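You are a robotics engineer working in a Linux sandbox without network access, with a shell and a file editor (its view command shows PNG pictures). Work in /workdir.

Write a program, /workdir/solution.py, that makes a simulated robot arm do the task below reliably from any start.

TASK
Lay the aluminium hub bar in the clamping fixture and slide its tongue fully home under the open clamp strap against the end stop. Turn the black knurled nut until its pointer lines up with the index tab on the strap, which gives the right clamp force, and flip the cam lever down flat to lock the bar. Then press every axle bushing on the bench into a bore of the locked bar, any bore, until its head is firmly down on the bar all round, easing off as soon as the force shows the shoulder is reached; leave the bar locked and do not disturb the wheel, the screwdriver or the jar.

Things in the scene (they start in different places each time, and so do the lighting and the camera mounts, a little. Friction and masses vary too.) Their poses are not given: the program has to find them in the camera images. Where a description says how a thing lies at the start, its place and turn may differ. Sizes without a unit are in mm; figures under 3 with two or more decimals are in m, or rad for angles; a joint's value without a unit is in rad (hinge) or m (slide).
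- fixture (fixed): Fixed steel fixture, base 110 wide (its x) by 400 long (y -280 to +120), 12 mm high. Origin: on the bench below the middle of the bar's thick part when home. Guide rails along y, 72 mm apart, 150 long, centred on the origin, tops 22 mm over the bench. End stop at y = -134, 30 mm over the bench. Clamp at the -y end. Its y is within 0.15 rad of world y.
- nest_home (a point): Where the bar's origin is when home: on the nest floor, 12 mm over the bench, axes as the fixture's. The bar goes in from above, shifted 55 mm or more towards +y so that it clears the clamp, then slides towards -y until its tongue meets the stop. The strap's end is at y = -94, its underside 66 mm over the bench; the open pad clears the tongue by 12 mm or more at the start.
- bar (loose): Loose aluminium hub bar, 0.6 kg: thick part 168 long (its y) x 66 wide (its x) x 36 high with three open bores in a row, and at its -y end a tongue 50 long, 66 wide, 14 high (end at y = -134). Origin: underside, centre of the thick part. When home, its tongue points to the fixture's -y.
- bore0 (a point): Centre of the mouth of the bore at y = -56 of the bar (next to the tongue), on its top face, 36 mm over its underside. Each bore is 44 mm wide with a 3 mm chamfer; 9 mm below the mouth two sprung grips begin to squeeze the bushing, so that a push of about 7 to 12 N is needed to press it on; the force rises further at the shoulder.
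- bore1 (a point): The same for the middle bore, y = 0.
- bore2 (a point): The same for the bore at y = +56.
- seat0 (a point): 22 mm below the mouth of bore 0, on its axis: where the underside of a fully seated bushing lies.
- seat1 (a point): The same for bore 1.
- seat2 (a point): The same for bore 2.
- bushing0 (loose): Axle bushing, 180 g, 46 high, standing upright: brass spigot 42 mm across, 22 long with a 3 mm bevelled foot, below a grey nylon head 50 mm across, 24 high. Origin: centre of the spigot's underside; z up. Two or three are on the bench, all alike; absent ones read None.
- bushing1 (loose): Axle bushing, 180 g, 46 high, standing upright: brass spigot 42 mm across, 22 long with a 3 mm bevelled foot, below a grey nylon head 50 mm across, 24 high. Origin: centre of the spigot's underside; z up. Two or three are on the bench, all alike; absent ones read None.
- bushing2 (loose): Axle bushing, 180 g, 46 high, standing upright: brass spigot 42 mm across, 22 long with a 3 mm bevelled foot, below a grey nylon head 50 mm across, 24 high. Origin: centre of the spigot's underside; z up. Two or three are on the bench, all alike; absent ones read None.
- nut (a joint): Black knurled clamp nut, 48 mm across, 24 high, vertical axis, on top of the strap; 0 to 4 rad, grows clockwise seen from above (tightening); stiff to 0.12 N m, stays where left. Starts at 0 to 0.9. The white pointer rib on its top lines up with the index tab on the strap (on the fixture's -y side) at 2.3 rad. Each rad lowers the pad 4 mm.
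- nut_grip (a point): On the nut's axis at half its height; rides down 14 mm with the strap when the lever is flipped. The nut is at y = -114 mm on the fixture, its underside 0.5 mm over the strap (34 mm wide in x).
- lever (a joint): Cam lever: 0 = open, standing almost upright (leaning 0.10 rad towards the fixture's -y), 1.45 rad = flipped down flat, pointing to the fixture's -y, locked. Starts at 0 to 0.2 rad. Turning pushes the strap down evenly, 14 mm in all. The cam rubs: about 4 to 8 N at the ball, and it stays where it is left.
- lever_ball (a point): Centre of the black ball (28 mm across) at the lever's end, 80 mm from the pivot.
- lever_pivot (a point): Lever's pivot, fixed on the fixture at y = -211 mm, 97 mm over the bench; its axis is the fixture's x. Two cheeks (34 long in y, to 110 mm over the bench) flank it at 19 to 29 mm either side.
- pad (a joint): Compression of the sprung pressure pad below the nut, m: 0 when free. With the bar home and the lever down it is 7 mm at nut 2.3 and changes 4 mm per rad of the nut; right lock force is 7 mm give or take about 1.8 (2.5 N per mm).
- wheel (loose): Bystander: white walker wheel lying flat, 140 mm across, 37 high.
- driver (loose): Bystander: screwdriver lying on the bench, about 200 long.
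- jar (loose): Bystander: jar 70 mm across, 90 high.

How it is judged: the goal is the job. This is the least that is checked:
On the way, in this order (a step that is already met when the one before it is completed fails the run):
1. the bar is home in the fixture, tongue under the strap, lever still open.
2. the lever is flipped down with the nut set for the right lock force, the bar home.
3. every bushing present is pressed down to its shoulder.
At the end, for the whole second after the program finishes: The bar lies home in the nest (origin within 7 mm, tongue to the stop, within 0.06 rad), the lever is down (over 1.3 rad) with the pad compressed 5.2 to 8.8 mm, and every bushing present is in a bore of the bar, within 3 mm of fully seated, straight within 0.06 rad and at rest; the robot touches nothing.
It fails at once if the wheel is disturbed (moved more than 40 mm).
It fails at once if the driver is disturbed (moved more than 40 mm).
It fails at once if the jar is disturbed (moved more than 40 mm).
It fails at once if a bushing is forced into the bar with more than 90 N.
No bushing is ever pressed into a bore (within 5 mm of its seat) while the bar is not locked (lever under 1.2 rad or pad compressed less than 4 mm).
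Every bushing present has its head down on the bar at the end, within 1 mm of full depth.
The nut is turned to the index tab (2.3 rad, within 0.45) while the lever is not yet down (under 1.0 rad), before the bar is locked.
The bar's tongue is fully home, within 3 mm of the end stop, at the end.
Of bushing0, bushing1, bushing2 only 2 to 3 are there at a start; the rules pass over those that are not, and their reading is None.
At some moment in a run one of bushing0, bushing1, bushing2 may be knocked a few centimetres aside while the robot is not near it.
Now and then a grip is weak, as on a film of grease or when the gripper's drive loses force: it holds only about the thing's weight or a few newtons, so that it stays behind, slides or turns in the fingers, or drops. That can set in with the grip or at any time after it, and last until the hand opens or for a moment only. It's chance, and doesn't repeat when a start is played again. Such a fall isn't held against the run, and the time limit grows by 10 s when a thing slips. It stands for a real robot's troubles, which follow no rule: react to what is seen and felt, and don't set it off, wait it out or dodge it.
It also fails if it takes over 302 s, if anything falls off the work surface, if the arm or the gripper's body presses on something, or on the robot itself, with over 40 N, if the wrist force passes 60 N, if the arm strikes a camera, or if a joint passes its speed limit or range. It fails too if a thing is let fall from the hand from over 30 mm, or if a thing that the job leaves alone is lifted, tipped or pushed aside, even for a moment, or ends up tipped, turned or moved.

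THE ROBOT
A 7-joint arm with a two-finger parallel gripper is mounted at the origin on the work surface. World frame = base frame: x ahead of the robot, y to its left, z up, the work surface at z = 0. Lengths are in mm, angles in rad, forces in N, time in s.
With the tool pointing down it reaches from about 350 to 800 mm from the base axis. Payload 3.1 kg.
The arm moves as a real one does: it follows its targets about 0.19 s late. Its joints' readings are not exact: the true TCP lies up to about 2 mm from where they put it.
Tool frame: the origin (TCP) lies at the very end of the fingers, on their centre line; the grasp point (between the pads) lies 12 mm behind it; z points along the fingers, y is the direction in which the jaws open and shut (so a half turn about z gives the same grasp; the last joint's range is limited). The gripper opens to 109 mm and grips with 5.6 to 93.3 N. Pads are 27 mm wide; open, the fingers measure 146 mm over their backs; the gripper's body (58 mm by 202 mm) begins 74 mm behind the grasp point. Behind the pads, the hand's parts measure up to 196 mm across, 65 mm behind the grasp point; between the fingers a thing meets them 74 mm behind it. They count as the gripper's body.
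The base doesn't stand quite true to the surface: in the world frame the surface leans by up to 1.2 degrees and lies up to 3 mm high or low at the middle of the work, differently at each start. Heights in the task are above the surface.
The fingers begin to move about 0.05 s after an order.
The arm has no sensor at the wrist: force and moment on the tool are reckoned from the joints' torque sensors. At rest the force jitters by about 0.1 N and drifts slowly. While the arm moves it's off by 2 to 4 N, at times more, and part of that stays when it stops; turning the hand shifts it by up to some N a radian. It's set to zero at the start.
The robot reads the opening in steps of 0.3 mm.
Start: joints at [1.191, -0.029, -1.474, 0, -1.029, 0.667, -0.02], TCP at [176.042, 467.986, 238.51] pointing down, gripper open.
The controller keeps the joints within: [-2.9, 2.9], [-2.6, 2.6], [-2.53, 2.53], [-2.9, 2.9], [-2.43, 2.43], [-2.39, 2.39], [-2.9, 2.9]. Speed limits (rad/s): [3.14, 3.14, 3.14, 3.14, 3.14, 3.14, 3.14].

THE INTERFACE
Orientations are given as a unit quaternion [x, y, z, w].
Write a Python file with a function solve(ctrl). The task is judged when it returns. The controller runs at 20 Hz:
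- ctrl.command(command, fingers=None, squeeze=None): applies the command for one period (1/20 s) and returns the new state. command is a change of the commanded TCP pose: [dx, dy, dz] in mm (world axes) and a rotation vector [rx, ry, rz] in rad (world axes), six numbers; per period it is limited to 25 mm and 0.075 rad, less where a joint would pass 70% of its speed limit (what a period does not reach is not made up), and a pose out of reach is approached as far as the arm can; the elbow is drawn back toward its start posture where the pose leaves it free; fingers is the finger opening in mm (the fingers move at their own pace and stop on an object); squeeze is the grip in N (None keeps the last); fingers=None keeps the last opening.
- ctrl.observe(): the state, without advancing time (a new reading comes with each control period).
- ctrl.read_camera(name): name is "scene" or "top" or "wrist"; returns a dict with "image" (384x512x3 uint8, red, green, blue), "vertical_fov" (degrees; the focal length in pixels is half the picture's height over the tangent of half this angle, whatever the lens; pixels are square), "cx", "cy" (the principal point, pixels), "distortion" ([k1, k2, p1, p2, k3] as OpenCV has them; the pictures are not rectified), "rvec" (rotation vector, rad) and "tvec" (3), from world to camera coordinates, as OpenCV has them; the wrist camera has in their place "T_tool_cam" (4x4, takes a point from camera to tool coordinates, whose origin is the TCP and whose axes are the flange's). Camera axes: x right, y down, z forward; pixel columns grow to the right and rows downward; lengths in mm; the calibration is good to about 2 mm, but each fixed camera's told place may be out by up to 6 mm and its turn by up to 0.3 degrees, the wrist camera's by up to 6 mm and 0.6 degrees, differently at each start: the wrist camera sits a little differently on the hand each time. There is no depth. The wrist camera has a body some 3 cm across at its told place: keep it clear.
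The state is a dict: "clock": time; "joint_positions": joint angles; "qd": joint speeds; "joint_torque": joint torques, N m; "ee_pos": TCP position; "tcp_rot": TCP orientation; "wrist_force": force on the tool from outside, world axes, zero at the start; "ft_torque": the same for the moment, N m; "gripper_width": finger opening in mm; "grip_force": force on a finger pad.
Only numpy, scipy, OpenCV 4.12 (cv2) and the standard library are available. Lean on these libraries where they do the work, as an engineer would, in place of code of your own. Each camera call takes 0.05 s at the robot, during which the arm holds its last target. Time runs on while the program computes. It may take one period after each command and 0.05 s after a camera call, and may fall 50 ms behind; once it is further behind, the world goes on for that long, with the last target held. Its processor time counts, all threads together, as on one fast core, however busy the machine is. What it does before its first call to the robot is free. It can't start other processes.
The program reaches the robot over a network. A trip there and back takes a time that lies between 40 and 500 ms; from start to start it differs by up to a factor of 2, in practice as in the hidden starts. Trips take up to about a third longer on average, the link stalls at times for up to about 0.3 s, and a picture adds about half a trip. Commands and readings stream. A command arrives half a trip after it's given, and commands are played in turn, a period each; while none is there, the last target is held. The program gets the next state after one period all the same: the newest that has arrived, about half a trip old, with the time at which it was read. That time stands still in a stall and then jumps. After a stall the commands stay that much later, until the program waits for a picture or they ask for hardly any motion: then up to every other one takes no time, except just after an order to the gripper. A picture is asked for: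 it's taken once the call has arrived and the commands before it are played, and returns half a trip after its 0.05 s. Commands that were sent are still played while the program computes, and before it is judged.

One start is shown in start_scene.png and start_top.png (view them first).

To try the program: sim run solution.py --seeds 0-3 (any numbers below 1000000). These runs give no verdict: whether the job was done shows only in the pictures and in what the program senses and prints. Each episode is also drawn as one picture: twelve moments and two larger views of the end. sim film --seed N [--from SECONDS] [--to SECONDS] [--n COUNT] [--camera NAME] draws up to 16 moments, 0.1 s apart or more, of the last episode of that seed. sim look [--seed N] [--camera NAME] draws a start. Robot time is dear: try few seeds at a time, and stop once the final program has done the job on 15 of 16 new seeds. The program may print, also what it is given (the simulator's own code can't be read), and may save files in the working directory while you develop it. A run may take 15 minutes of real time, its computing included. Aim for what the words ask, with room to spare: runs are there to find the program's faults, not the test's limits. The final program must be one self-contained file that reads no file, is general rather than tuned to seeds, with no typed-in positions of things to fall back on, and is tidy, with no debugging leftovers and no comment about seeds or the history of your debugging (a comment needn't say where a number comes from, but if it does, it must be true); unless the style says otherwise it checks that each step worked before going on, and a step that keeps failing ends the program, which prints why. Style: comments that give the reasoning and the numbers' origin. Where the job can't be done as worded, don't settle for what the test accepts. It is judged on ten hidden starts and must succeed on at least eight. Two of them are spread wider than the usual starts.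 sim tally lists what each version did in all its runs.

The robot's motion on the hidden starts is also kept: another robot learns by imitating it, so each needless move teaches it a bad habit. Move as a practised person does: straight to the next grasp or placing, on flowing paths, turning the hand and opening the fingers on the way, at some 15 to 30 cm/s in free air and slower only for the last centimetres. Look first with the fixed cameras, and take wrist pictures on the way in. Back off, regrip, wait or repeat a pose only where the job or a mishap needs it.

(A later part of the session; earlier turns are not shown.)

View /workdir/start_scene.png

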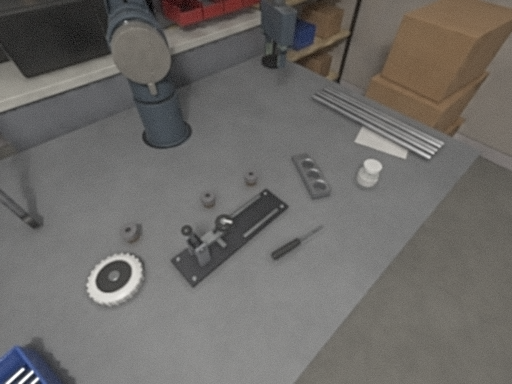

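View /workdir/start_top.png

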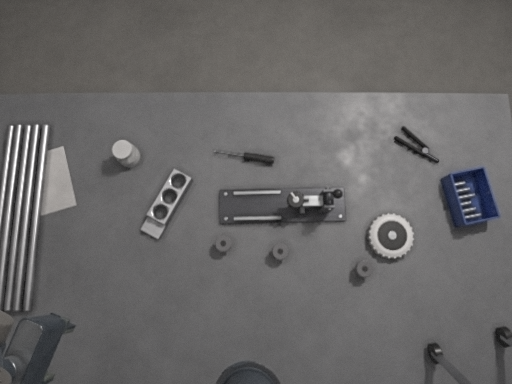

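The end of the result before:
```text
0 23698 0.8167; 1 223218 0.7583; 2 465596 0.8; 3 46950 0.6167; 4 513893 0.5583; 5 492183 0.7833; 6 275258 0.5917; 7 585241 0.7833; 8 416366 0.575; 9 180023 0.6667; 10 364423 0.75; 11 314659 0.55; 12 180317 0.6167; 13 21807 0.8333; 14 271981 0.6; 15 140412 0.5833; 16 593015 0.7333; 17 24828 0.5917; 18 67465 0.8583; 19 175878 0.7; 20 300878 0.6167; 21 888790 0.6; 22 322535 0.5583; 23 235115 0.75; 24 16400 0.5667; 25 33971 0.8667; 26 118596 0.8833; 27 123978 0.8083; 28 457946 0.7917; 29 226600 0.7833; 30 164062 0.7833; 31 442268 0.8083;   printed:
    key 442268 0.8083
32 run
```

```bash
cd /workdir/dev; cat > u.py <<'E'
import pickle,cv2,numpy as np
def load(n): return pickle.load(open(f'/workdir/dev/data/{n}.pkl','rb'))
def K(c):
    f=192/np.tan(np.radians(c['vertical_fov'])/2); return np.array([[f,0,c['cx']],[0,f,c['cy']],[0,0,1]])
def ortho(c,z,res=2,x=(250,850),y=(-550,550)):
    X,Y=np.meshgrid(np.arange(x[1],x[0],-res),np.arange(y[1],y[0],-res),indexing='ij')
    P=np.stack([X,Y,0*X+z],-1).reshape(-1,3).astype(float)
    uv=cv2.projectPoints(P,c['rvec'],c['tvec'],K(c),c['distortion'])[0].reshape(*X.shape,2).astype(np.float32)
    return cv2.remap(c['image'],uv[...,0],uv[...,1],cv2.INTER_CUBIC)
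def mont(I,n,name='/workdir/m.png'):
    I=list(I)
    while len(I)%n: I.append(I[0]*0)
    M=np.vstack([np.hstack(I[i:i+n]) for i in range(0,len(I),n)])
    cv2.imwrite(name,M[...,::-1] if M.ndim==3 else M)
E
python3 -c "
from u import *
mont([ortho(load(f'start{s}')['top'],30,2.5) for s in range(32)],4)
mont([ortho(load(f'start{s}')[c],30,1,(330,780),(-400,500)) for s in range(3) for c in ('top','scene')],2,'/workdir/m2.png')
for s in range(3):
  for n in ('top','scene'):
    c=load(f'start{s}')[n];print(-cv2.Rodrigues(c['rvec'])[0].T@c['tvec'])
"
```

View /workdir/m.png

View /workdir/m2.png

```text
[ 361.88266906  -28.39426829 1270.03783006]
[ 948.25197691 -386.43995667  773.99937146]
[ 365.31739599   -2.26846626 1292.36438876]
[ 962.92359656 -398.4106938   731.56410678]
[ 350.81715572   -4.67197211 1292.51430688]
[ 964.60833073 -382.1777487   756.95609933]
```

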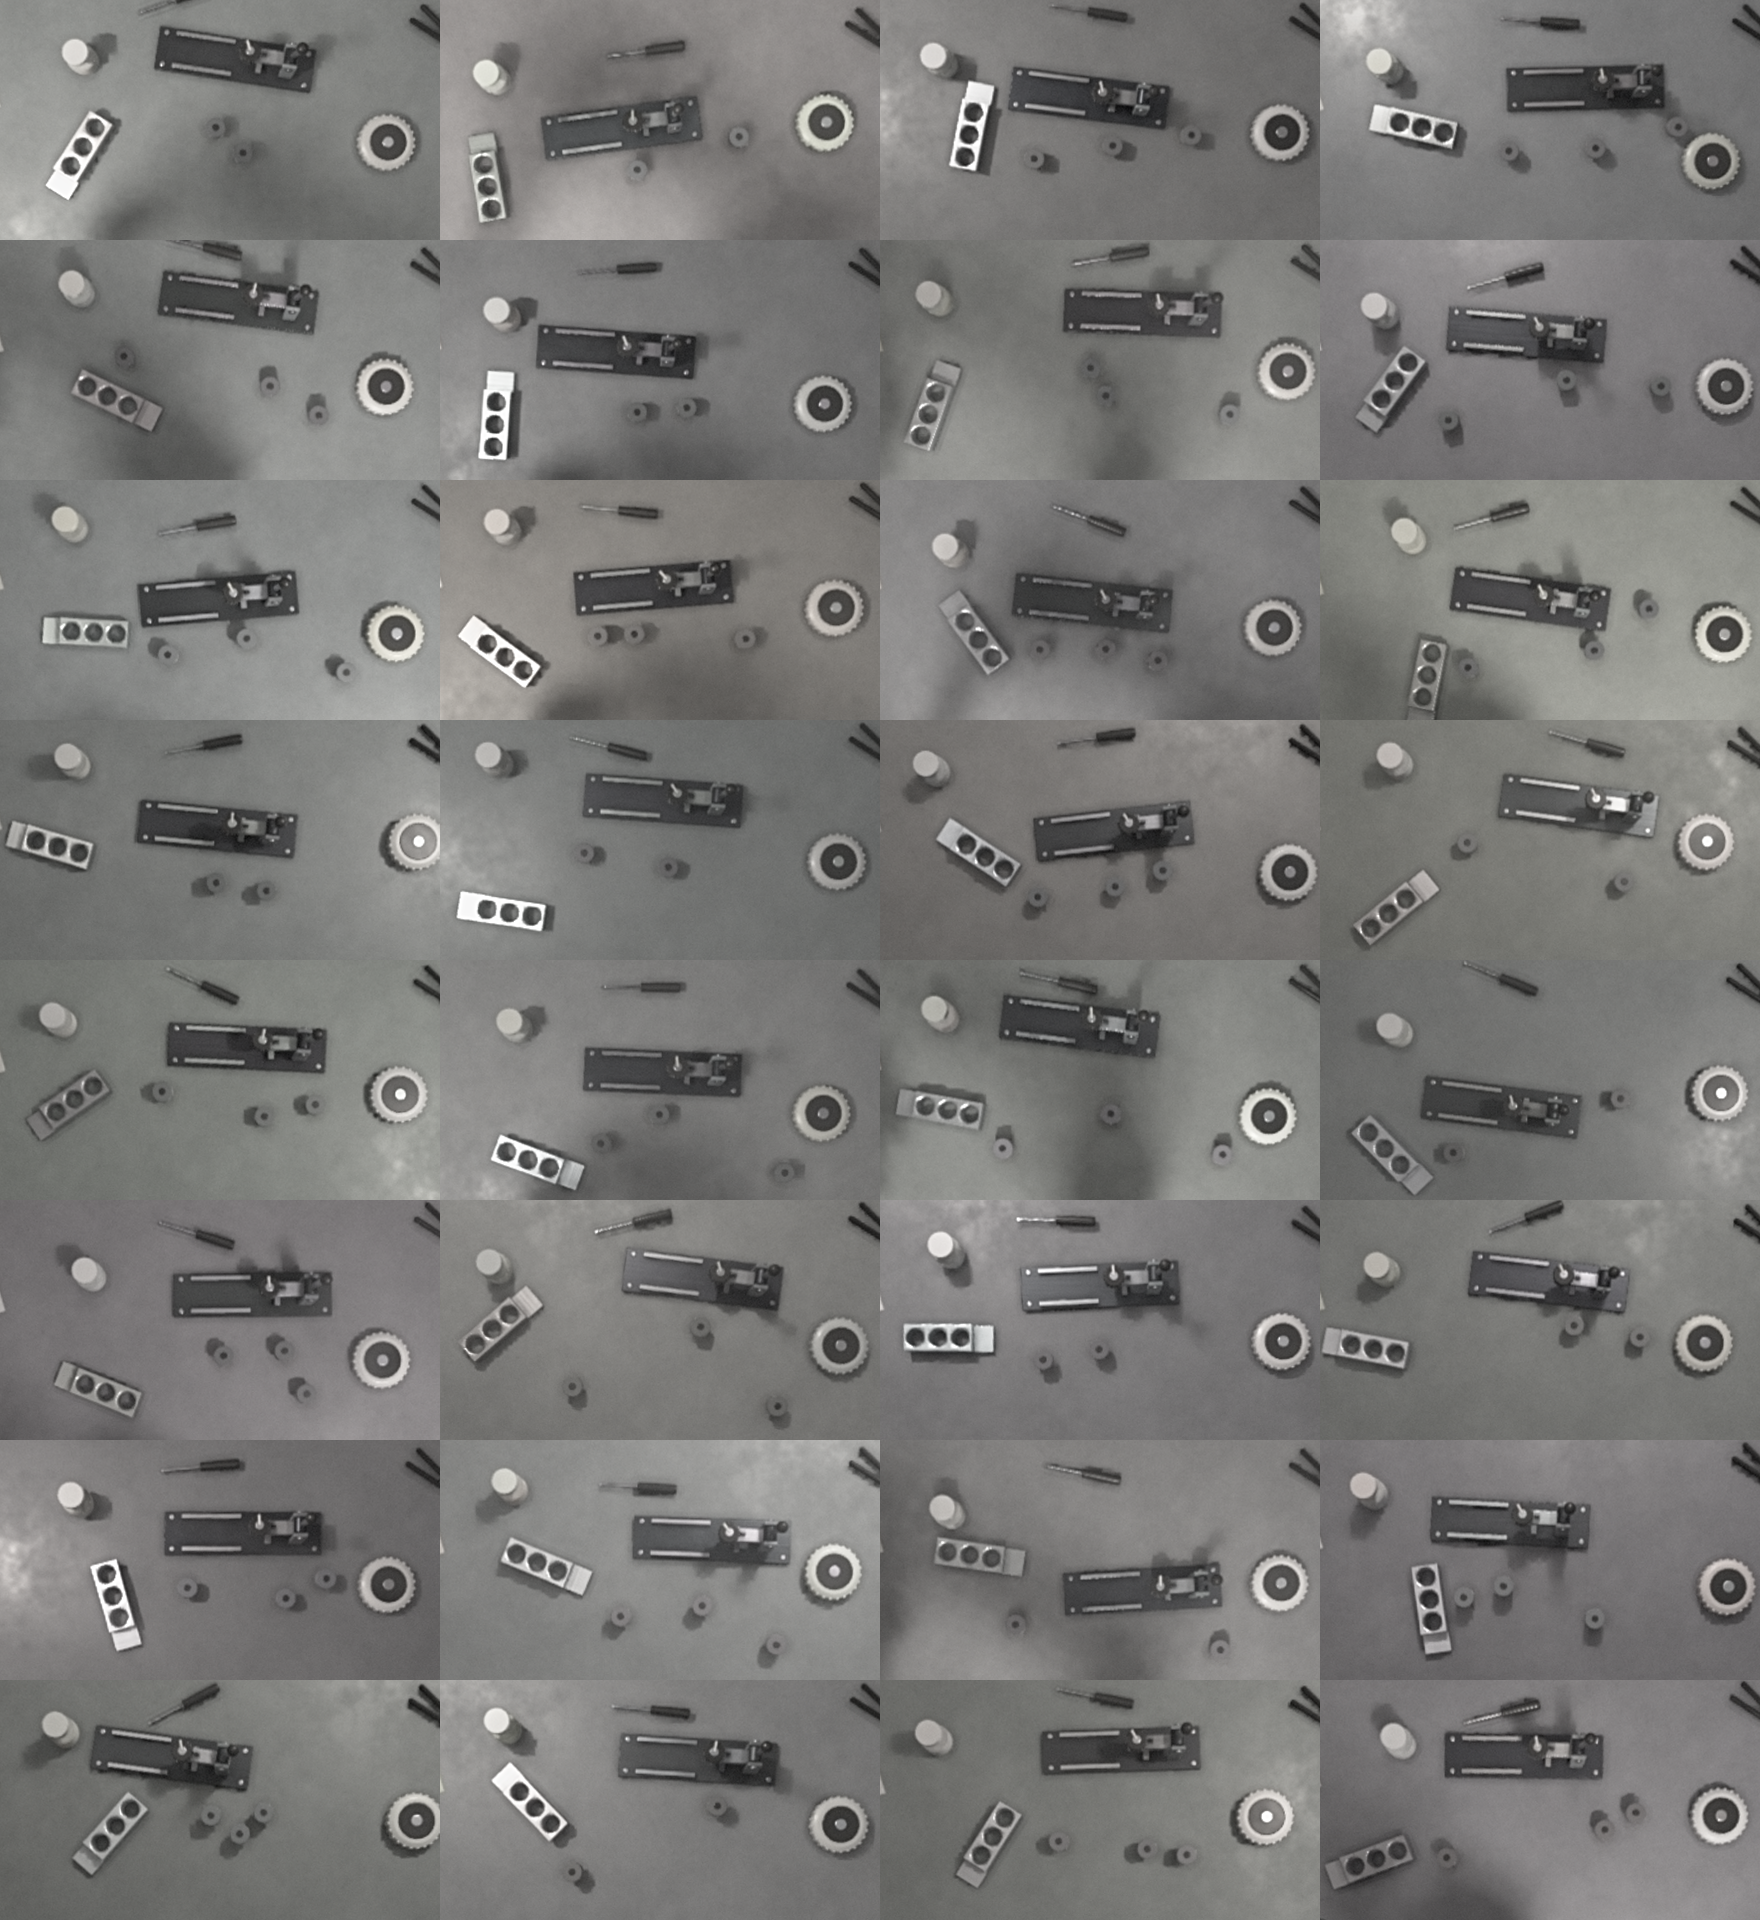

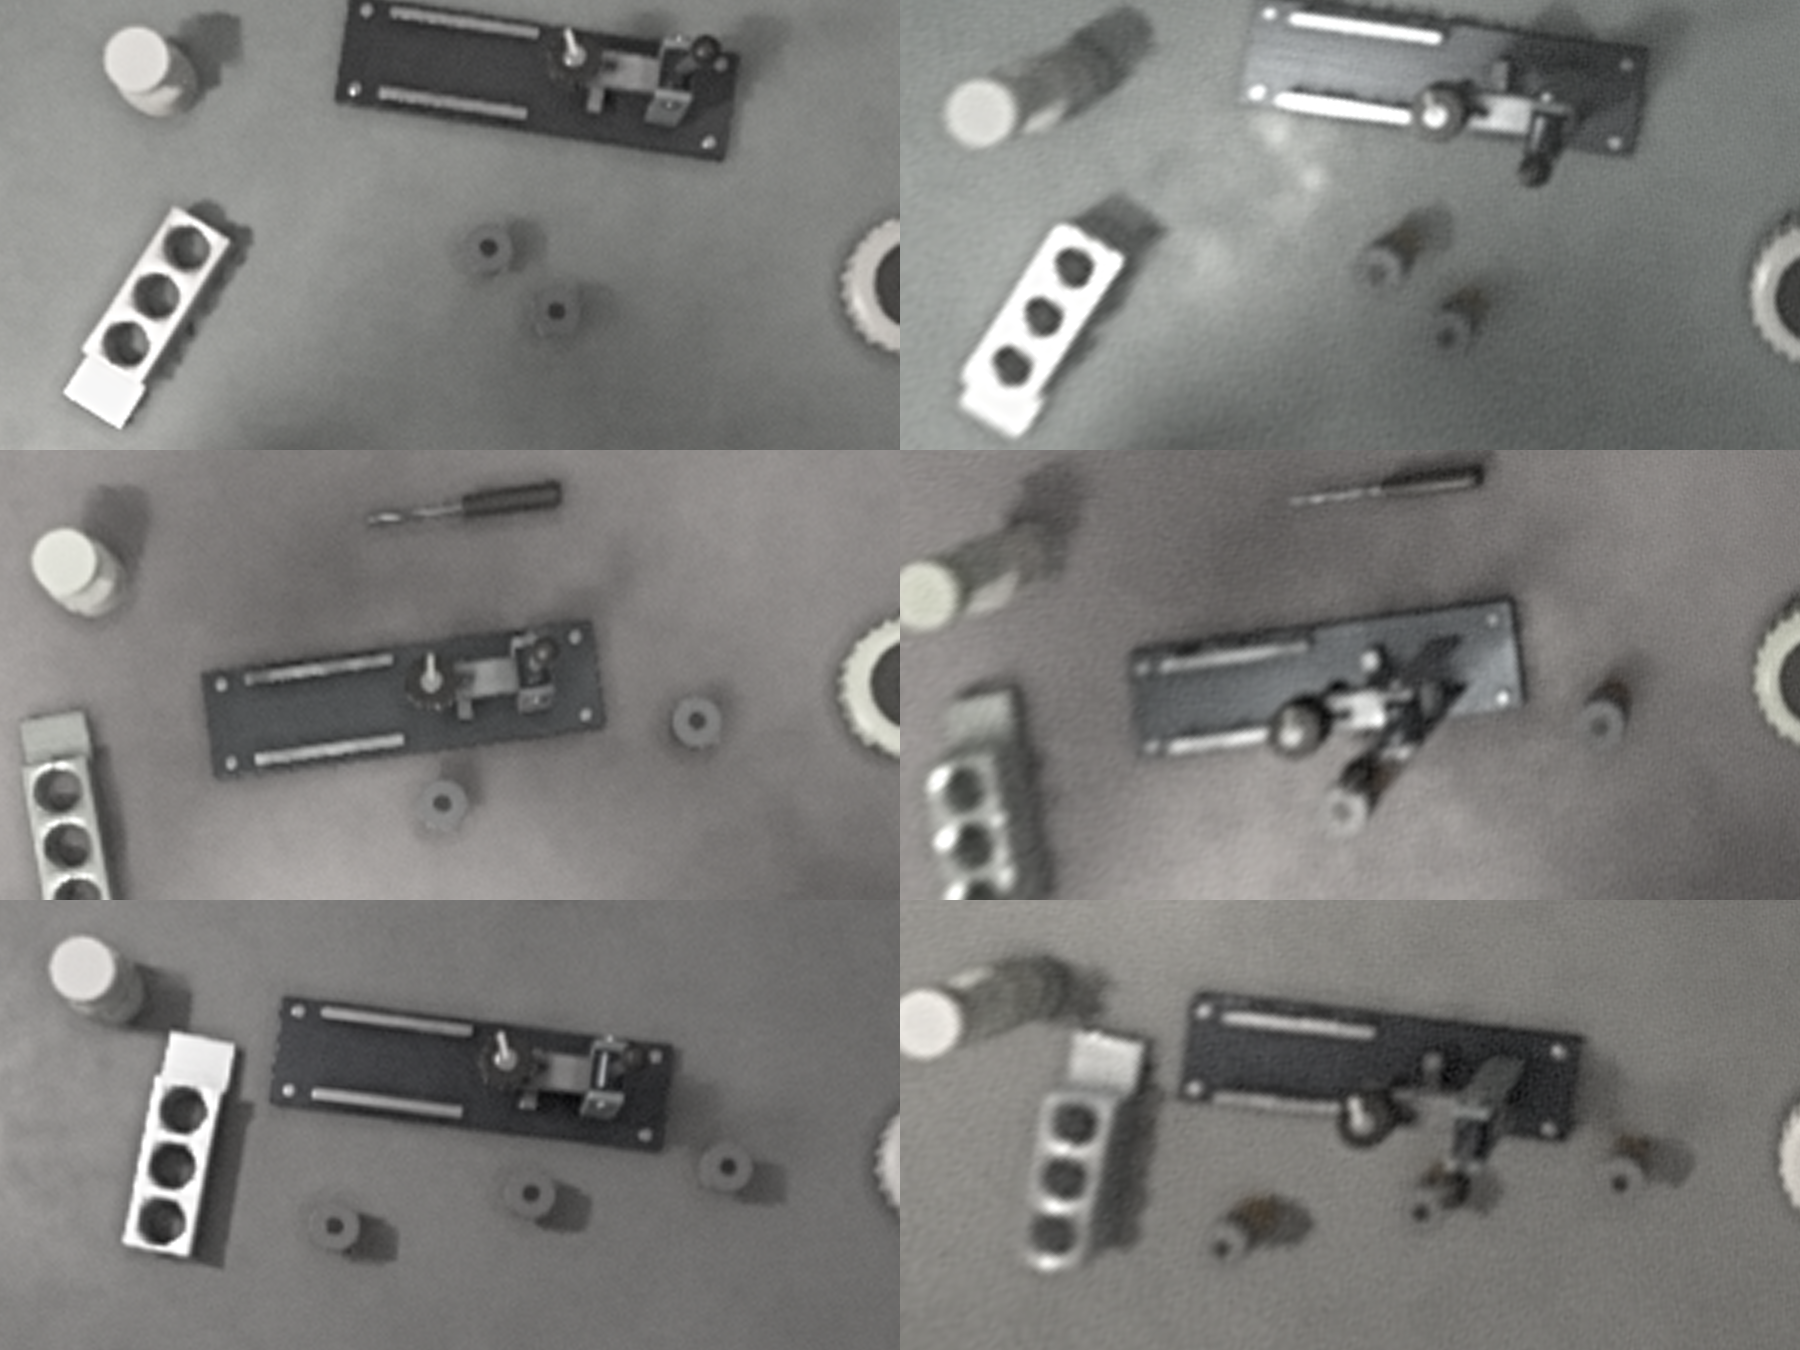

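```bash
cd /workdir/dev; cat > coarse.py <<'E'
import numpy as np, cv2, time
from scipy.spatial.transform import Rotation as Rot
class View:
    def __init__(s,shot,T=None):
        s.rgb=shot['image']
        s.grey=cv2.cvtColor(shot['image'],cv2.COLOR_RGB2GRAY).astype(np.float32)
        s.f=s.grey.shape[0]/2/np.tan(np.radians(shot['vertical_fov'])/2)
        s.c=np.array([shot['cx'],shot['cy']]); s.dist=np.array(shot['distortion'],float)
        s.R=Rot.from_rotvec(np.ravel(shot['rvec'])).as_matrix(); s.t=np.ravel(shot['tvec'])
    def project(s,P):
        Q=P@s.R.T+s.t; x=Q[...,:2]/Q[...,2:]; r2=(x*x).sum(-1,keepdims=True)
        return s.c+s.f*x*(1+s.dist[0]*r2)
RES=2.5; X0,Y0=180.,-620.
GRID=np.stack(np.meshgrid(np.arange(X0,900,RES),np.arange(Y0,680,RES),indexing='ij'),-1)
def plan(v,z):
    uv=v.project(np.dstack([GRID,np.full(GRID.shape[:2],z)])).astype(np.float32)
    return np.log(cv2.remap(v.grey,uv[...,0],uv[...,1],cv2.INTER_LINEAR,borderMode=cv2.BORDER_REPLICATE)+10)
def local(hx,hy,yaw=0):
    nx,ny=int(hx/RES),int(hy/RES)
    X,Y=np.mgrid[-nx:nx+1,-ny:ny+1]*RES
    c,s=np.cos(yaw),np.sin(yaw)
    return c*X+s*Y,-s*X+c*Y
def mean(I,m): return cv2.filter2D(I,-1,(m/m.sum()).astype(np.float32))
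def ring(a,b):
    r=np.hypot(*local(b,b)); return (r>=a)&(r<=b)
def spread(I,m): return np.sqrt(np.maximum(mean(I*I,m)-mean(I,m)**2,0))
def peak(S):
    i=np.unravel_index(S.argmax(),S.shape); return S[i],GRID[i].copy()
def shift(S,d):
    return cv2.warpAffine(S,np.array([[1,0,-d[1]/RES],[0,1,-d[0]/RES]]),S.shape[::-1])
def inbox(xy,yaw,hx,y0,y1):
    d=GRID-xy; c,s=np.cos(yaw),np.sin(yaw); x=c*d[...,0]+s*d[...,1]; y=-s*d[...,0]+c*d[...,1]
    return (abs(x)<hx)&(y>y0)&(y<y1)
def fixture(v):
    I=plan(v,18); best=(-9,)
    for yaw in np.arange(-.3,.301,.025):
        x,y=local(125,230,yaw); y=y-80
        T=np.zeros(x.shape,np.float32)
        plate=(abs(x)<55)&(y>-280)&(y<120); rail=(abs(abs(x)-40)<5)&(abs(y)<75); clamp=(abs(x)<50)&(y<-85)&(y>-255)
        out=(abs(x)<70)&(y>-295)&(y<135)&~plate
        dark=plate&~rail&~clamp
        T=.5*rail/rail.sum()+.5*out/out.sum()-dark/dark.sum()
        sc,xy=peak(cv2.filter2D(I,-1,T.astype(np.float32)))
        if sc>best[0]: best=(sc,xy+80*np.array([-np.sin(yaw),np.cos(yaw)]),yaw)
    return best
def samp(v,P):
    uv=v.project(P).reshape(1,-1,2).astype(np.float32)
    return cv2.remap(v.grey,uv[...,0],uv[...,1],cv2.INTER_LINEAR).reshape(P.shape[:-1])
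def bar(v,ex):
    I=plan(v,36); inner=mean(I,ring(0,18))
    x,y=local(31,31); a=np.arctan2(y,x)
    H=np.min([mean(I,ring(24,31)&(np.cos(a-k*np.pi/2)>.5)) for k in range(4)],0)-inner
    H[ex]=-1; best=(-9,)
    for yaw in np.arange(0,np.pi,.03):
        d=56*np.array([-np.sin(yaw),np.cos(yaw)])
        A,B=shift(H,d),shift(H,-d)
        sc,xy=peak(np.minimum(H,np.minimum(A,B))+(H+A+B)/3)
        if sc>best[0]: best=(sc,xy,yaw)
    sc,xy,yaw=best; e=[]
    for w in (yaw,yaw+np.pi):
        R=Rot.from_euler('z',w).as_matrix(); o=np.r_[xy,0]
        t=np.linspace(-1,1,9); k=np.arange(-8,8.1,2)[:,None]+0*t; tt=t+0*k; tot=0
        for X,Y in ((33+k,-114+12*tt),(-33+k,-114+12*tt),(24*tt,-134+k)):
            p=np.log(samp(v,np.stack([X,Y,0*X+14],-1)@R.T+o)+10)
            tot+=np.sqrt(abs(np.median(p[2:]-p[:-2],1)).max())
        e.append(tot)
    return sc,xy,yaw+np.pi*(e[1]>e[0]),np.round(sorted(e),2)
def bush(v,ex):
    I=plan(v,46); I=I-I.mean(); m=ring(13,21)
    C=mean(I,m)-mean(I,ring(0,7))
    S=C/(spread(I,m)+.03); S[ex]=0; out=[]
    for k in range(5):
        sc,xy=peak(S); out.append((sc,xy)); S[np.linalg.norm(GRID-xy,axis=-1)<40]=0
    return out
def wheel(v):
    I=plan(v,30); return peak(2*mean(I,ring(46,62))-mean(I,ring(18,36))-mean(I,ring(74,84)))
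def jar(v,ex):
    I=plan(v,90); I=I-I.mean(); S=mean(I,ring(0,27))-mean(I,ring(35,45))-2*spread(I,ring(0,27)); S[ex]=-1; return peak(S)
def survey(v):
    f=fixture(v); w=wheel(v)
    ex=inbox(f[1],f[2],60,-285,125)|(np.linalg.norm(GRID-w[1],axis=-1)<80)
    b=bar(v,ex); ex|=inbox(b[1],b[2],45,-145,95)
    j=jar(v,ex)
    return f,w,b,j,bush(v,ex)
if __name__=='__main__':
    from u import *
    M=[]
    for s in range(32):
        v=View(load(f'start{s}')['top']); t=time.process_time(); f,w,b,j,bs=survey(v)
        print(s,'%.2f'%(time.process_time()-t),'F %.2f'%f[0],f[1].round(),round(f[2],2),'W %.2f J %.2f'%(w[0],j[0]),j[1],'B %.2f'%b[0],b[1],round(b[2],2),b[3],[round(float(x[0]),1) for x in bs])
        im=v.rgb.copy()
        def P(p): return tuple(v.project(np.array(p,float)).round().astype(int))
        for o,z,L in((f,12,280),(b,36,134)): cv2.arrowedLine(im,P([*o[1],z]),P([*(o[1]-L*np.array([-np.sin(o[2]),np.cos(o[2])])),z]),(255,0,0))
        cv2.circle(im,P([*w[1],30]),5,(0,0,255));cv2.circle(im,P([*j[1],90]),5,(255,0,255))
        for sc,xy in bs:
            if sc>4: cv2.circle(im,P([*xy,46]),10,(0,255,0))
        M.append(im[110:330,60:440])
    mont(M,4)
E
python3 coarse.py
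```

View /workdir/m.png

```text
0 0.58 F 0.49 [721.  41.] -0.17 W 1.38 J 0.68 [210. 620.] B 1.79 [482.5 342.5] 4.16 [0.26 2.1 ] [10.6, 8.3, 2.3, 2.1, 2.1]
1 0.60 F 0.38 [523. 177.] 0.13 W 1.48 J 0.39 [655. 415.] B 1.28 [382.5 430. ] 1.74 [0.29 1.44] [10.9, 8.9, 2.3, 2.2, 1.8]
2 0.65 F 0.51 [620. 107.] -0.12 W 1.70 J 0.50 [695.  397.5] B 2.30 [515.  327.5] 1.38 [0.33 2.28] [12.9, 12.9, 12.3, 2.4, 2.4]
3 0.64 F 0.51 [635. -32.] 0.0 W 1.47 J 0.38 [682.5 382.5] B 1.87 [532.5 297.5] 2.91 [0.35 1.9 ] [13.3, 12.4, 11.8, 2.4, 2.4]
4 0.67 F 0.47 [710.  34.] -0.12 W 1.53 J 0.43 [725.  352.5] B 1.02 [460. 280.] 5.84 [0.31 1.93] [9.8, 9.3, 8.7, 2.6, 2.6]
5 0.68 F 0.52 [581. 192.] -0.07 W 1.50 J 0.72 [207.5 607.5] B 2.16 [390.  412.5] 1.5 [0.33 2.07] [11.6, 10.9, 2.2, 2.2, 2.2]
6 0.64 F 0.50 [676. -28.] -0.05 W 1.29 J 0.40 [180. 605.] B 1.07 [412.5 427.5] 1.23 [0.31 1.59] [10.6, 8.1, 7.3, 3.0, 2.4]
7 0.56 F 0.40 [626. 115.] -0.07 W 1.49 J 0.42 [670. 395.] B 1.68 [500.  362.5] 4.07 [0.28 1.79] [11.3, 10.9, 10.7, 2.4, 2.3]
8 0.68 F 0.57 [549.  85.] 0.08 W 1.43 J 0.44 [735. 370.] B 1.28 [470. 315.] 3.09 [0.47 2.04] [14.2, 13.4, 8.7, 2.7, 2.6]
9 0.69 F 0.56 [579.  97.] 0.08 W 1.29 J 0.65 [210. 600.] B 2.01 [407.5 387.5] 2.52 [0.37 2.06] [11.8, 11.6, 11.5, 2.4, 2.3]
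10 0.68 F 0.37 [555. 100.] -0.1 W 1.38 J 0.39 [672.5 370. ] B 1.00 [450.  302.5] 2.19 [0.38 1.31] [8.9, 8.9, 7.0, 2.4, 2.2]
11 0.62 F 0.52 [567. 104.] -0.12 W 1.52 J 0.36 [705. 325.] B 0.93 [362.5 280. ] 4.52 [0.29 1.53] [11.0, 10.9, 9.2, 2.5, 2.4]
12 0.64 F 0.56 [590.  87.] -0.1 W 0.76 J 0.43 [740. 365.] B 1.67 [535. 405.] 2.85 [0.29 1.98] [10.5, 10.1, 2.6, 2.4, 2.3]
13 0.69 F 0.41 [661.  75.] -0.07 W 1.28 J 0.49 [195.  612.5] B 1.74 [370.  377.5] 3.0 [0.4  2.01] [8.7, 7.0, 2.4, 2.2, 2.1]
14 0.69 F 0.45 [570.  45.] 0.1 W 1.57 J 0.43 [725. 415.] B 1.60 [510.  287.5] 2.58 [0.37 1.99] [12.1, 12.1, 9.4, 3.2, 2.7]
15 0.65 F 0.36 [654. -16.] -0.15 W 0.96 J 0.45 [742.5 357.5] B 1.12 [367.5 377.5] 0.69 [0.51 1.84] [9.3, 5.6, 2.3, 2.1, 2.0]
16 0.60 F 0.57 [641.  15.] -0.05 W 1.04 J 0.40 [695. 400.] B 0.92 [502.5 362.5] 3.77 [0.3  1.45] [11.9, 10.9, 9.1, 2.6, 2.5]
17 0.61 F 0.42 [576.  75.] -0.05 W 1.27 J 0.40 [180. 620.] B 1.59 [350. 330.] 5.93 [0.29 2.25] [9.2, 8.3, 5.7, 2.3, 2.2]
18 0.75 F 0.44 [702. 134.] -0.15 W 1.66 J 0.41 [710. 395.] B 1.08 [472.5 380. ] 2.97 [0.33 1.59] [14.1, 11.9, 11.5, 2.6, 2.2]
19 0.69 F 0.43 [495. 177.] -0.12 W 1.09 J 0.43 [670.  357.5] B 1.10 [380.  387.5] 5.48 [0.36 1.73] [10.3, 6.8, 2.8, 2.4, 2.3]
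20 0.64 F 0.45 [618.  -0.] 0.03 W 1.30 J 0.48 [660. 325.] B 1.15 [370. 285.] 2.76 [0.35 1.82] [12.9, 9.2, 7.5, 2.6, 2.2]
21 0.67 F 0.34 [669. -26.] -0.15 W 1.30 J 0.33 [682.5 410. ] B 1.16 [530.  417.5] 0.72 [0.28 1.79] [11.7, 9.9, 8.8, 2.4, 2.4]
22 0.72 F 0.34 [639.  82.] 0.05 W 1.58 J 0.51 [722.5 380. ] B 1.97 [507.5 405. ] 0.0 [0.27 2.3 ] [10.3, 9.6, 2.4, 2.4, 2.2]
23 0.74 F 0.36 [662.  59.] -0.12 W 1.48 J 0.44 [672.5 392.5] B 1.54 [480. 415.] 2.97 [0.39 1.83] [11.6, 10.8, 3.4, 2.7, 2.6]
24 0.68 F 0.50 [622.  22.] -0.02 W 1.54 J 0.51 [695.  357.5] B 1.75 [460. 270.] 5.0 [0.25 2.24] [12.1, 11.9, 11.7, 2.4, 2.3]
25 0.70 F 0.40 [609. -50.] -0.05 W 1.28 J 0.39 [732.5 370. ] B 1.48 [545.  307.5] 5.9 [0.27 1.95] [10.1, 9.8, 7.8, 2.4, 2.4]
26 0.68 F 0.43 [474. -28.] 0.05 W 1.37 J 0.47 [667.5 377.5] B 1.02 [562.5 325. ] 6.14 [0.35 1.62] [10.7, 9.3, 2.7, 2.3, 2.2]
27 0.69 F 0.40 [654. 157.] -0.05 W 1.65 J 0.52 [180. 500.] B 1.89 [455. 275.] 4.85 [0.33 2.27] [13.2, 13.0, 12.3, 2.6, 2.6]
28 0.68 F 0.43 [674. 207.] -0.15 W 1.52 J 0.44 [722.5 392.5] B 1.79 [487.5 260. ] 3.98 [0.54 1.82] [11.5, 11.1, 10.5, 2.3, 2.3]
29 0.66 F 0.40 [661. -15.] -0.07 W 1.52 J 0.47 [732.5 390. ] B 2.17 [532.5 312.5] 2.34 [0.77 2.02] [11.8, 11.2, 2.4, 2.4, 2.1]
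30 0.72 F 0.50 [678.  27.] 0.03 W 1.03 J 0.43 [700. 410.] B 1.30 [460.  267.5] 4.16 [0.32 1.8 ] [11.6, 10.9, 10.2, 2.6, 2.2]
31 0.71 F 0.50 [667. 122.] -0.02 W 1.67 J 0.46 [692.5 350. ] B 1.20 [402.5 407.5] 3.5 [0.38 1.72] [10.9, 10.6, 10.5, 2.9, 2.5]
```

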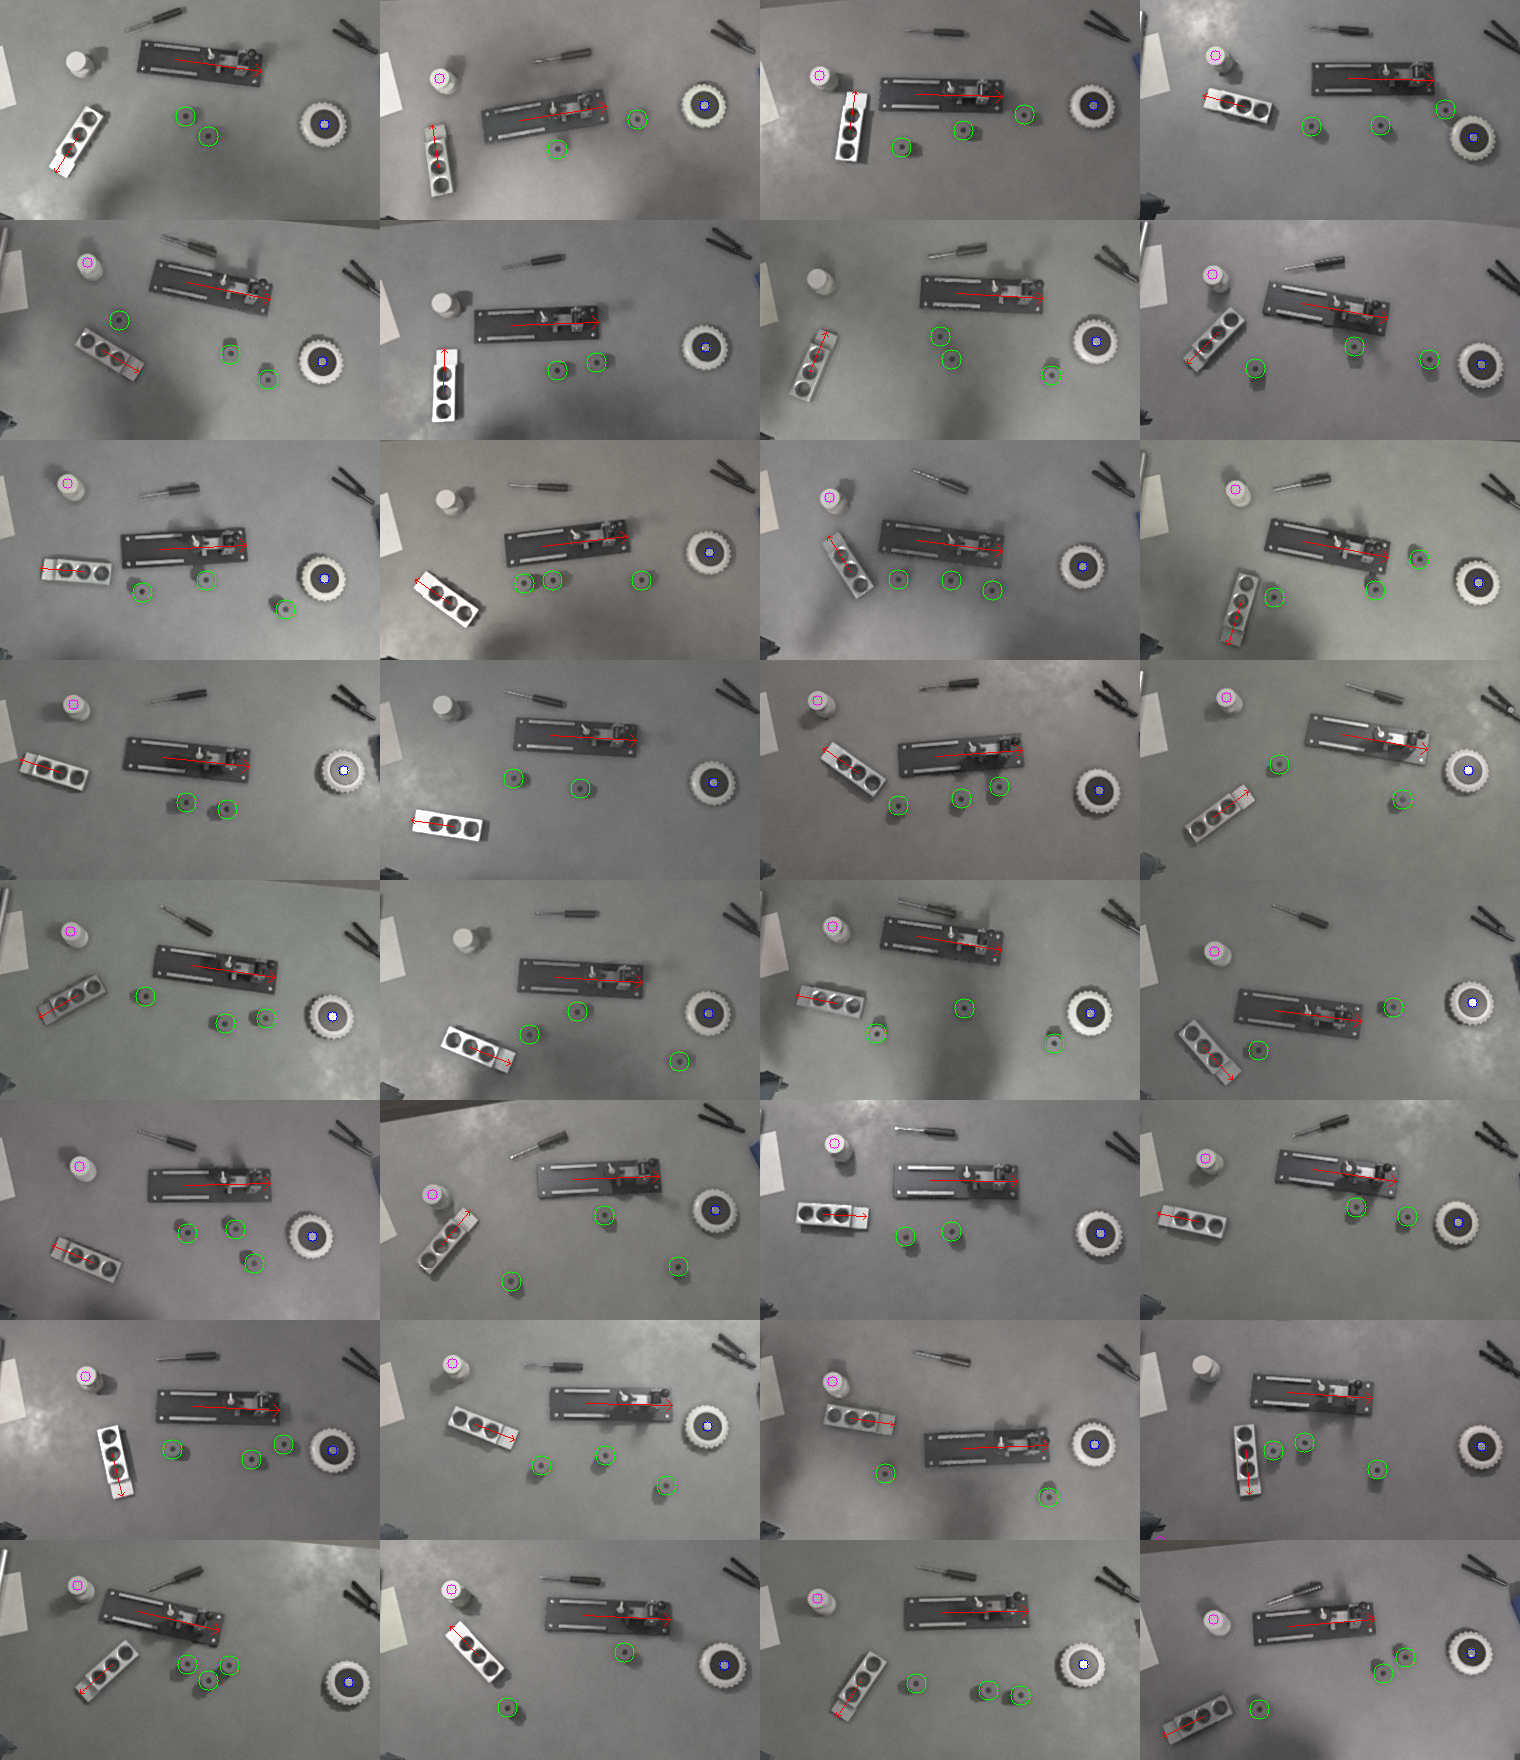

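```bash
cd /workdir/dev; sed '/^if __name__/,$d' coarse.py > tour.py; cat >> tour.py <<'E'
import pickle
def solve(ctrl):
    log=[];shots=[]
    top=ctrl.read_camera('top'); f,w,b,j,bs=survey(View(top))
    s=ctrl.command(np.zeros(6)); C={'p':s['ee_pos'].copy(),'R':Rot.from_quat(s['tcp_rot'])}
    def step(p,R,**k):
        s=ctrl.command(np.r_[p-C['p'],(R*C['R'].inv()).as_rotvec()],**k); C['p']=p.copy();C['R']=R
        log.append((p.copy(),R.as_quat(),s)); return s
    def down(psi): return Rot.from_euler('z',psi)*Rot.from_euler('y',np.pi)
    def hold(n,**k):
        for _ in range(n): s=step(C['p'],C['R'],**k)
        return s
    def move(p,psi,v=200):
        p=np.array(p,float);p0,R0=C['p'],C['R']; r=(down(psi)*R0.inv()).as_rotvec()
        n=int(20*max(.5,np.linalg.norm(p-p0)/v+.3,np.linalg.norm(r)/.85))
        for i in range(1,n+1):
            u=i/n;u=u*u*(3-2*u); step(p0+u*(p-p0),Rot.from_rotvec(u*r)*R0)
    def shot(name):
        s=hold(14); c=ctrl.read_camera('wrist'); s=ctrl.observe(); shots.append((name,c,s))
        print(name,'%.1f'%s['clock'],(s['ee_pos']-C['p']).round(1),((Rot.from_quat(s['tcp_rot'])*C['R'].inv()).as_rotvec()).round(4),s['joint_positions'].round(2),s['wrist_force'].round(1),s['gripper_width'])
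    def wr(a): return (a+np.pi)%(2*np.pi)-np.pi
    shot('start')
    psi=wr(b[2]+np.pi/2)
    if abs(wr(psi-.6))>1.57: psi=wr(psi+np.pi)
    u=np.array([np.cos(psi),np.sin(psi)])
    move([*(b[1]-30*u),150],psi);shot('bar150')
    move([*b[1],70],psi);shot('bar70')
    ey=np.array([-np.sin(f[2]),np.cos(f[2])])
    move([*b[1],170],psi)
    move([*(f[1]-40*ey),170],f[2]-np.pi/2);shot('fix170')
    move([*(f[1]+20*ey),90],f[2]-np.pi/2);shot('fix90')
    move([*(f[1]-50*ey),160],f[2]-np.pi/2)
    move([*(f[1]-114*ey),160],f[2]);shot('nut160')
    move([*(f[1]-114*ey),125],f[2]);hold(1,fingers=70);shot('nut125')
    move([*(f[1]-114*ey),220],f[2]);
    move([*(f[1]-220*ey),225],f[2]+np.pi/2);hold(1,fingers=50);shot('lever')
    move([*bs[0][1],130],0);hold(1,fingers=80);shot('bush130')
    move([*bs[0][1],70],0);shot('bush70')
    move([*(bs[0][1]+[-80,60]),70],0);hold(15,fingers=0);shot('closed')
    move([*C['p'][:2],20],0);s=hold(12);f0=s['wrist_force'][2]
    for i in range(200):
        s=step(C['p']+[0,0,-.25],C['R'])
        if s['wrist_force'][2]-f0>8: break
    shot('touch')
    move(C['p']+[0,0,30],0);hold(10)
    pickle.dump((log,shots,top),open('/workdir/dev/data/tour.pkl','wb'))
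E
cd ..; time sim run dev/tour.py --seeds 0; cd dev; python3 -c "
from u import *
log,shots,top=load('tour');mont([c['image'] for n,c,s in shots],3)"
```

View /workdir/m.png

```text
seed 0: ran (38.73 s, 0.43 s of it while the program computed)
  peaks (forces smoothed over 0.04 s; joint_speed as a share of its limit): {'wrist_N': 30.46, 'joint_speed': 0.46}
  printed:
    start 1.7 [-0.  0.  0.] [ 0.0001 -0.      0.    ] [ 1.19 -0.02 -1.49  0.   -1.03  0.67 -0.02] [ 0.9  0.3 -0.8] 109.32600000000001
    bar150 4.8 [ 3.3  6.6 10.1] [-0.0131 -0.0178 -0.0001] [ 0.67  0.25 -1.35 -0.02 -0.88  0.65  1.22] [ 1.3 -6.9 -1.5] 109.32600000000001
    bar70 6.5 [ 3.6  6.7 10.3] [-0.0128 -0.0185 -0.    ] [ 0.62  0.35 -1.41 -0.02 -0.81  0.57  1.18] [ 2.9 -6.2  0.3] 109.32600000000001
    fix170 10.7 [ 3.6  6.7 10.4] [-0.0213  0.005  -0.0001] [ 0.01  0.67 -0.83 -0.02 -0.7   0.95  1.76] [-2.2 -8.9 -0.6] 109.32600000000001
    fix90 12.4 [ 3.8  6.5 10.3] [-0.0214  0.0048 -0.0004] [ 0.09  0.76 -0.87 -0.02 -0.64  0.88  1.84] [-2.5 -9.7  0.3] 109.32600000000001
    nut160 16.0 [ 3.3  6.6 10. ] [-0.0057 -0.0212 -0.0001] [-0.1   0.6  -0.94 -0.   -0.71  0.87  0.07] [ 4.1 -3.  -1. ] 109.32600000000001
    nut125 17.6 [ 3.5  6.5 10. ] [-0.0057 -0.0218 -0.0002] [-0.1   0.61 -0.98 -0.   -0.7   0.82  0.07] [ 2.5 -6.  -1.6] 69.95800000000001
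    lever 21.3 [ 3.6  6.4 10.3] [ 0.0211 -0.0062 -0.0002] [-0.27  0.61 -0.8   0.02 -0.71  1.02 -1.66] [-2.3  2.  -0.3] 50.008
    bush130 24.1 [ 3.4  6.5 10. ] [-0.0018 -0.0221 -0.0003] [ 0.02  0.09 -1.57 -0.   -0.92  0.55  0.02] [ 4.7 -4.6 -1.4] 80.066
    bush70 25.7 [ 3.8  6.5 10.3] [-0.0019 -0.0231 -0.0001] [ 0.02  0.14 -1.63 -0.   -0.87  0.47  0.02] [ 2.8 -4.2  1.6] 80.066
    closed 28.3 [ 3.2  6.5 10. ] [-0.002  -0.0218 -0.0002] [ 0.16 -0.07 -1.85 -0.01 -0.96  0.39  0.16] [ 4.  -4.  -0.1] 0.532
    touch 36.2 [ 3.4  6.5 13.2] [-0.0023 -0.0201  0.0005] [ 0.16  0.04 -1.91 -0.01 -0.87  0.3   0.16] [-3.4 -5.8 30.6] 0.532
seed 0 drawn, picture: /workdir/pics/film_35_0.png
1 run

real	0m38.232s
user	0m0.044s
sys	0m0.011s
```

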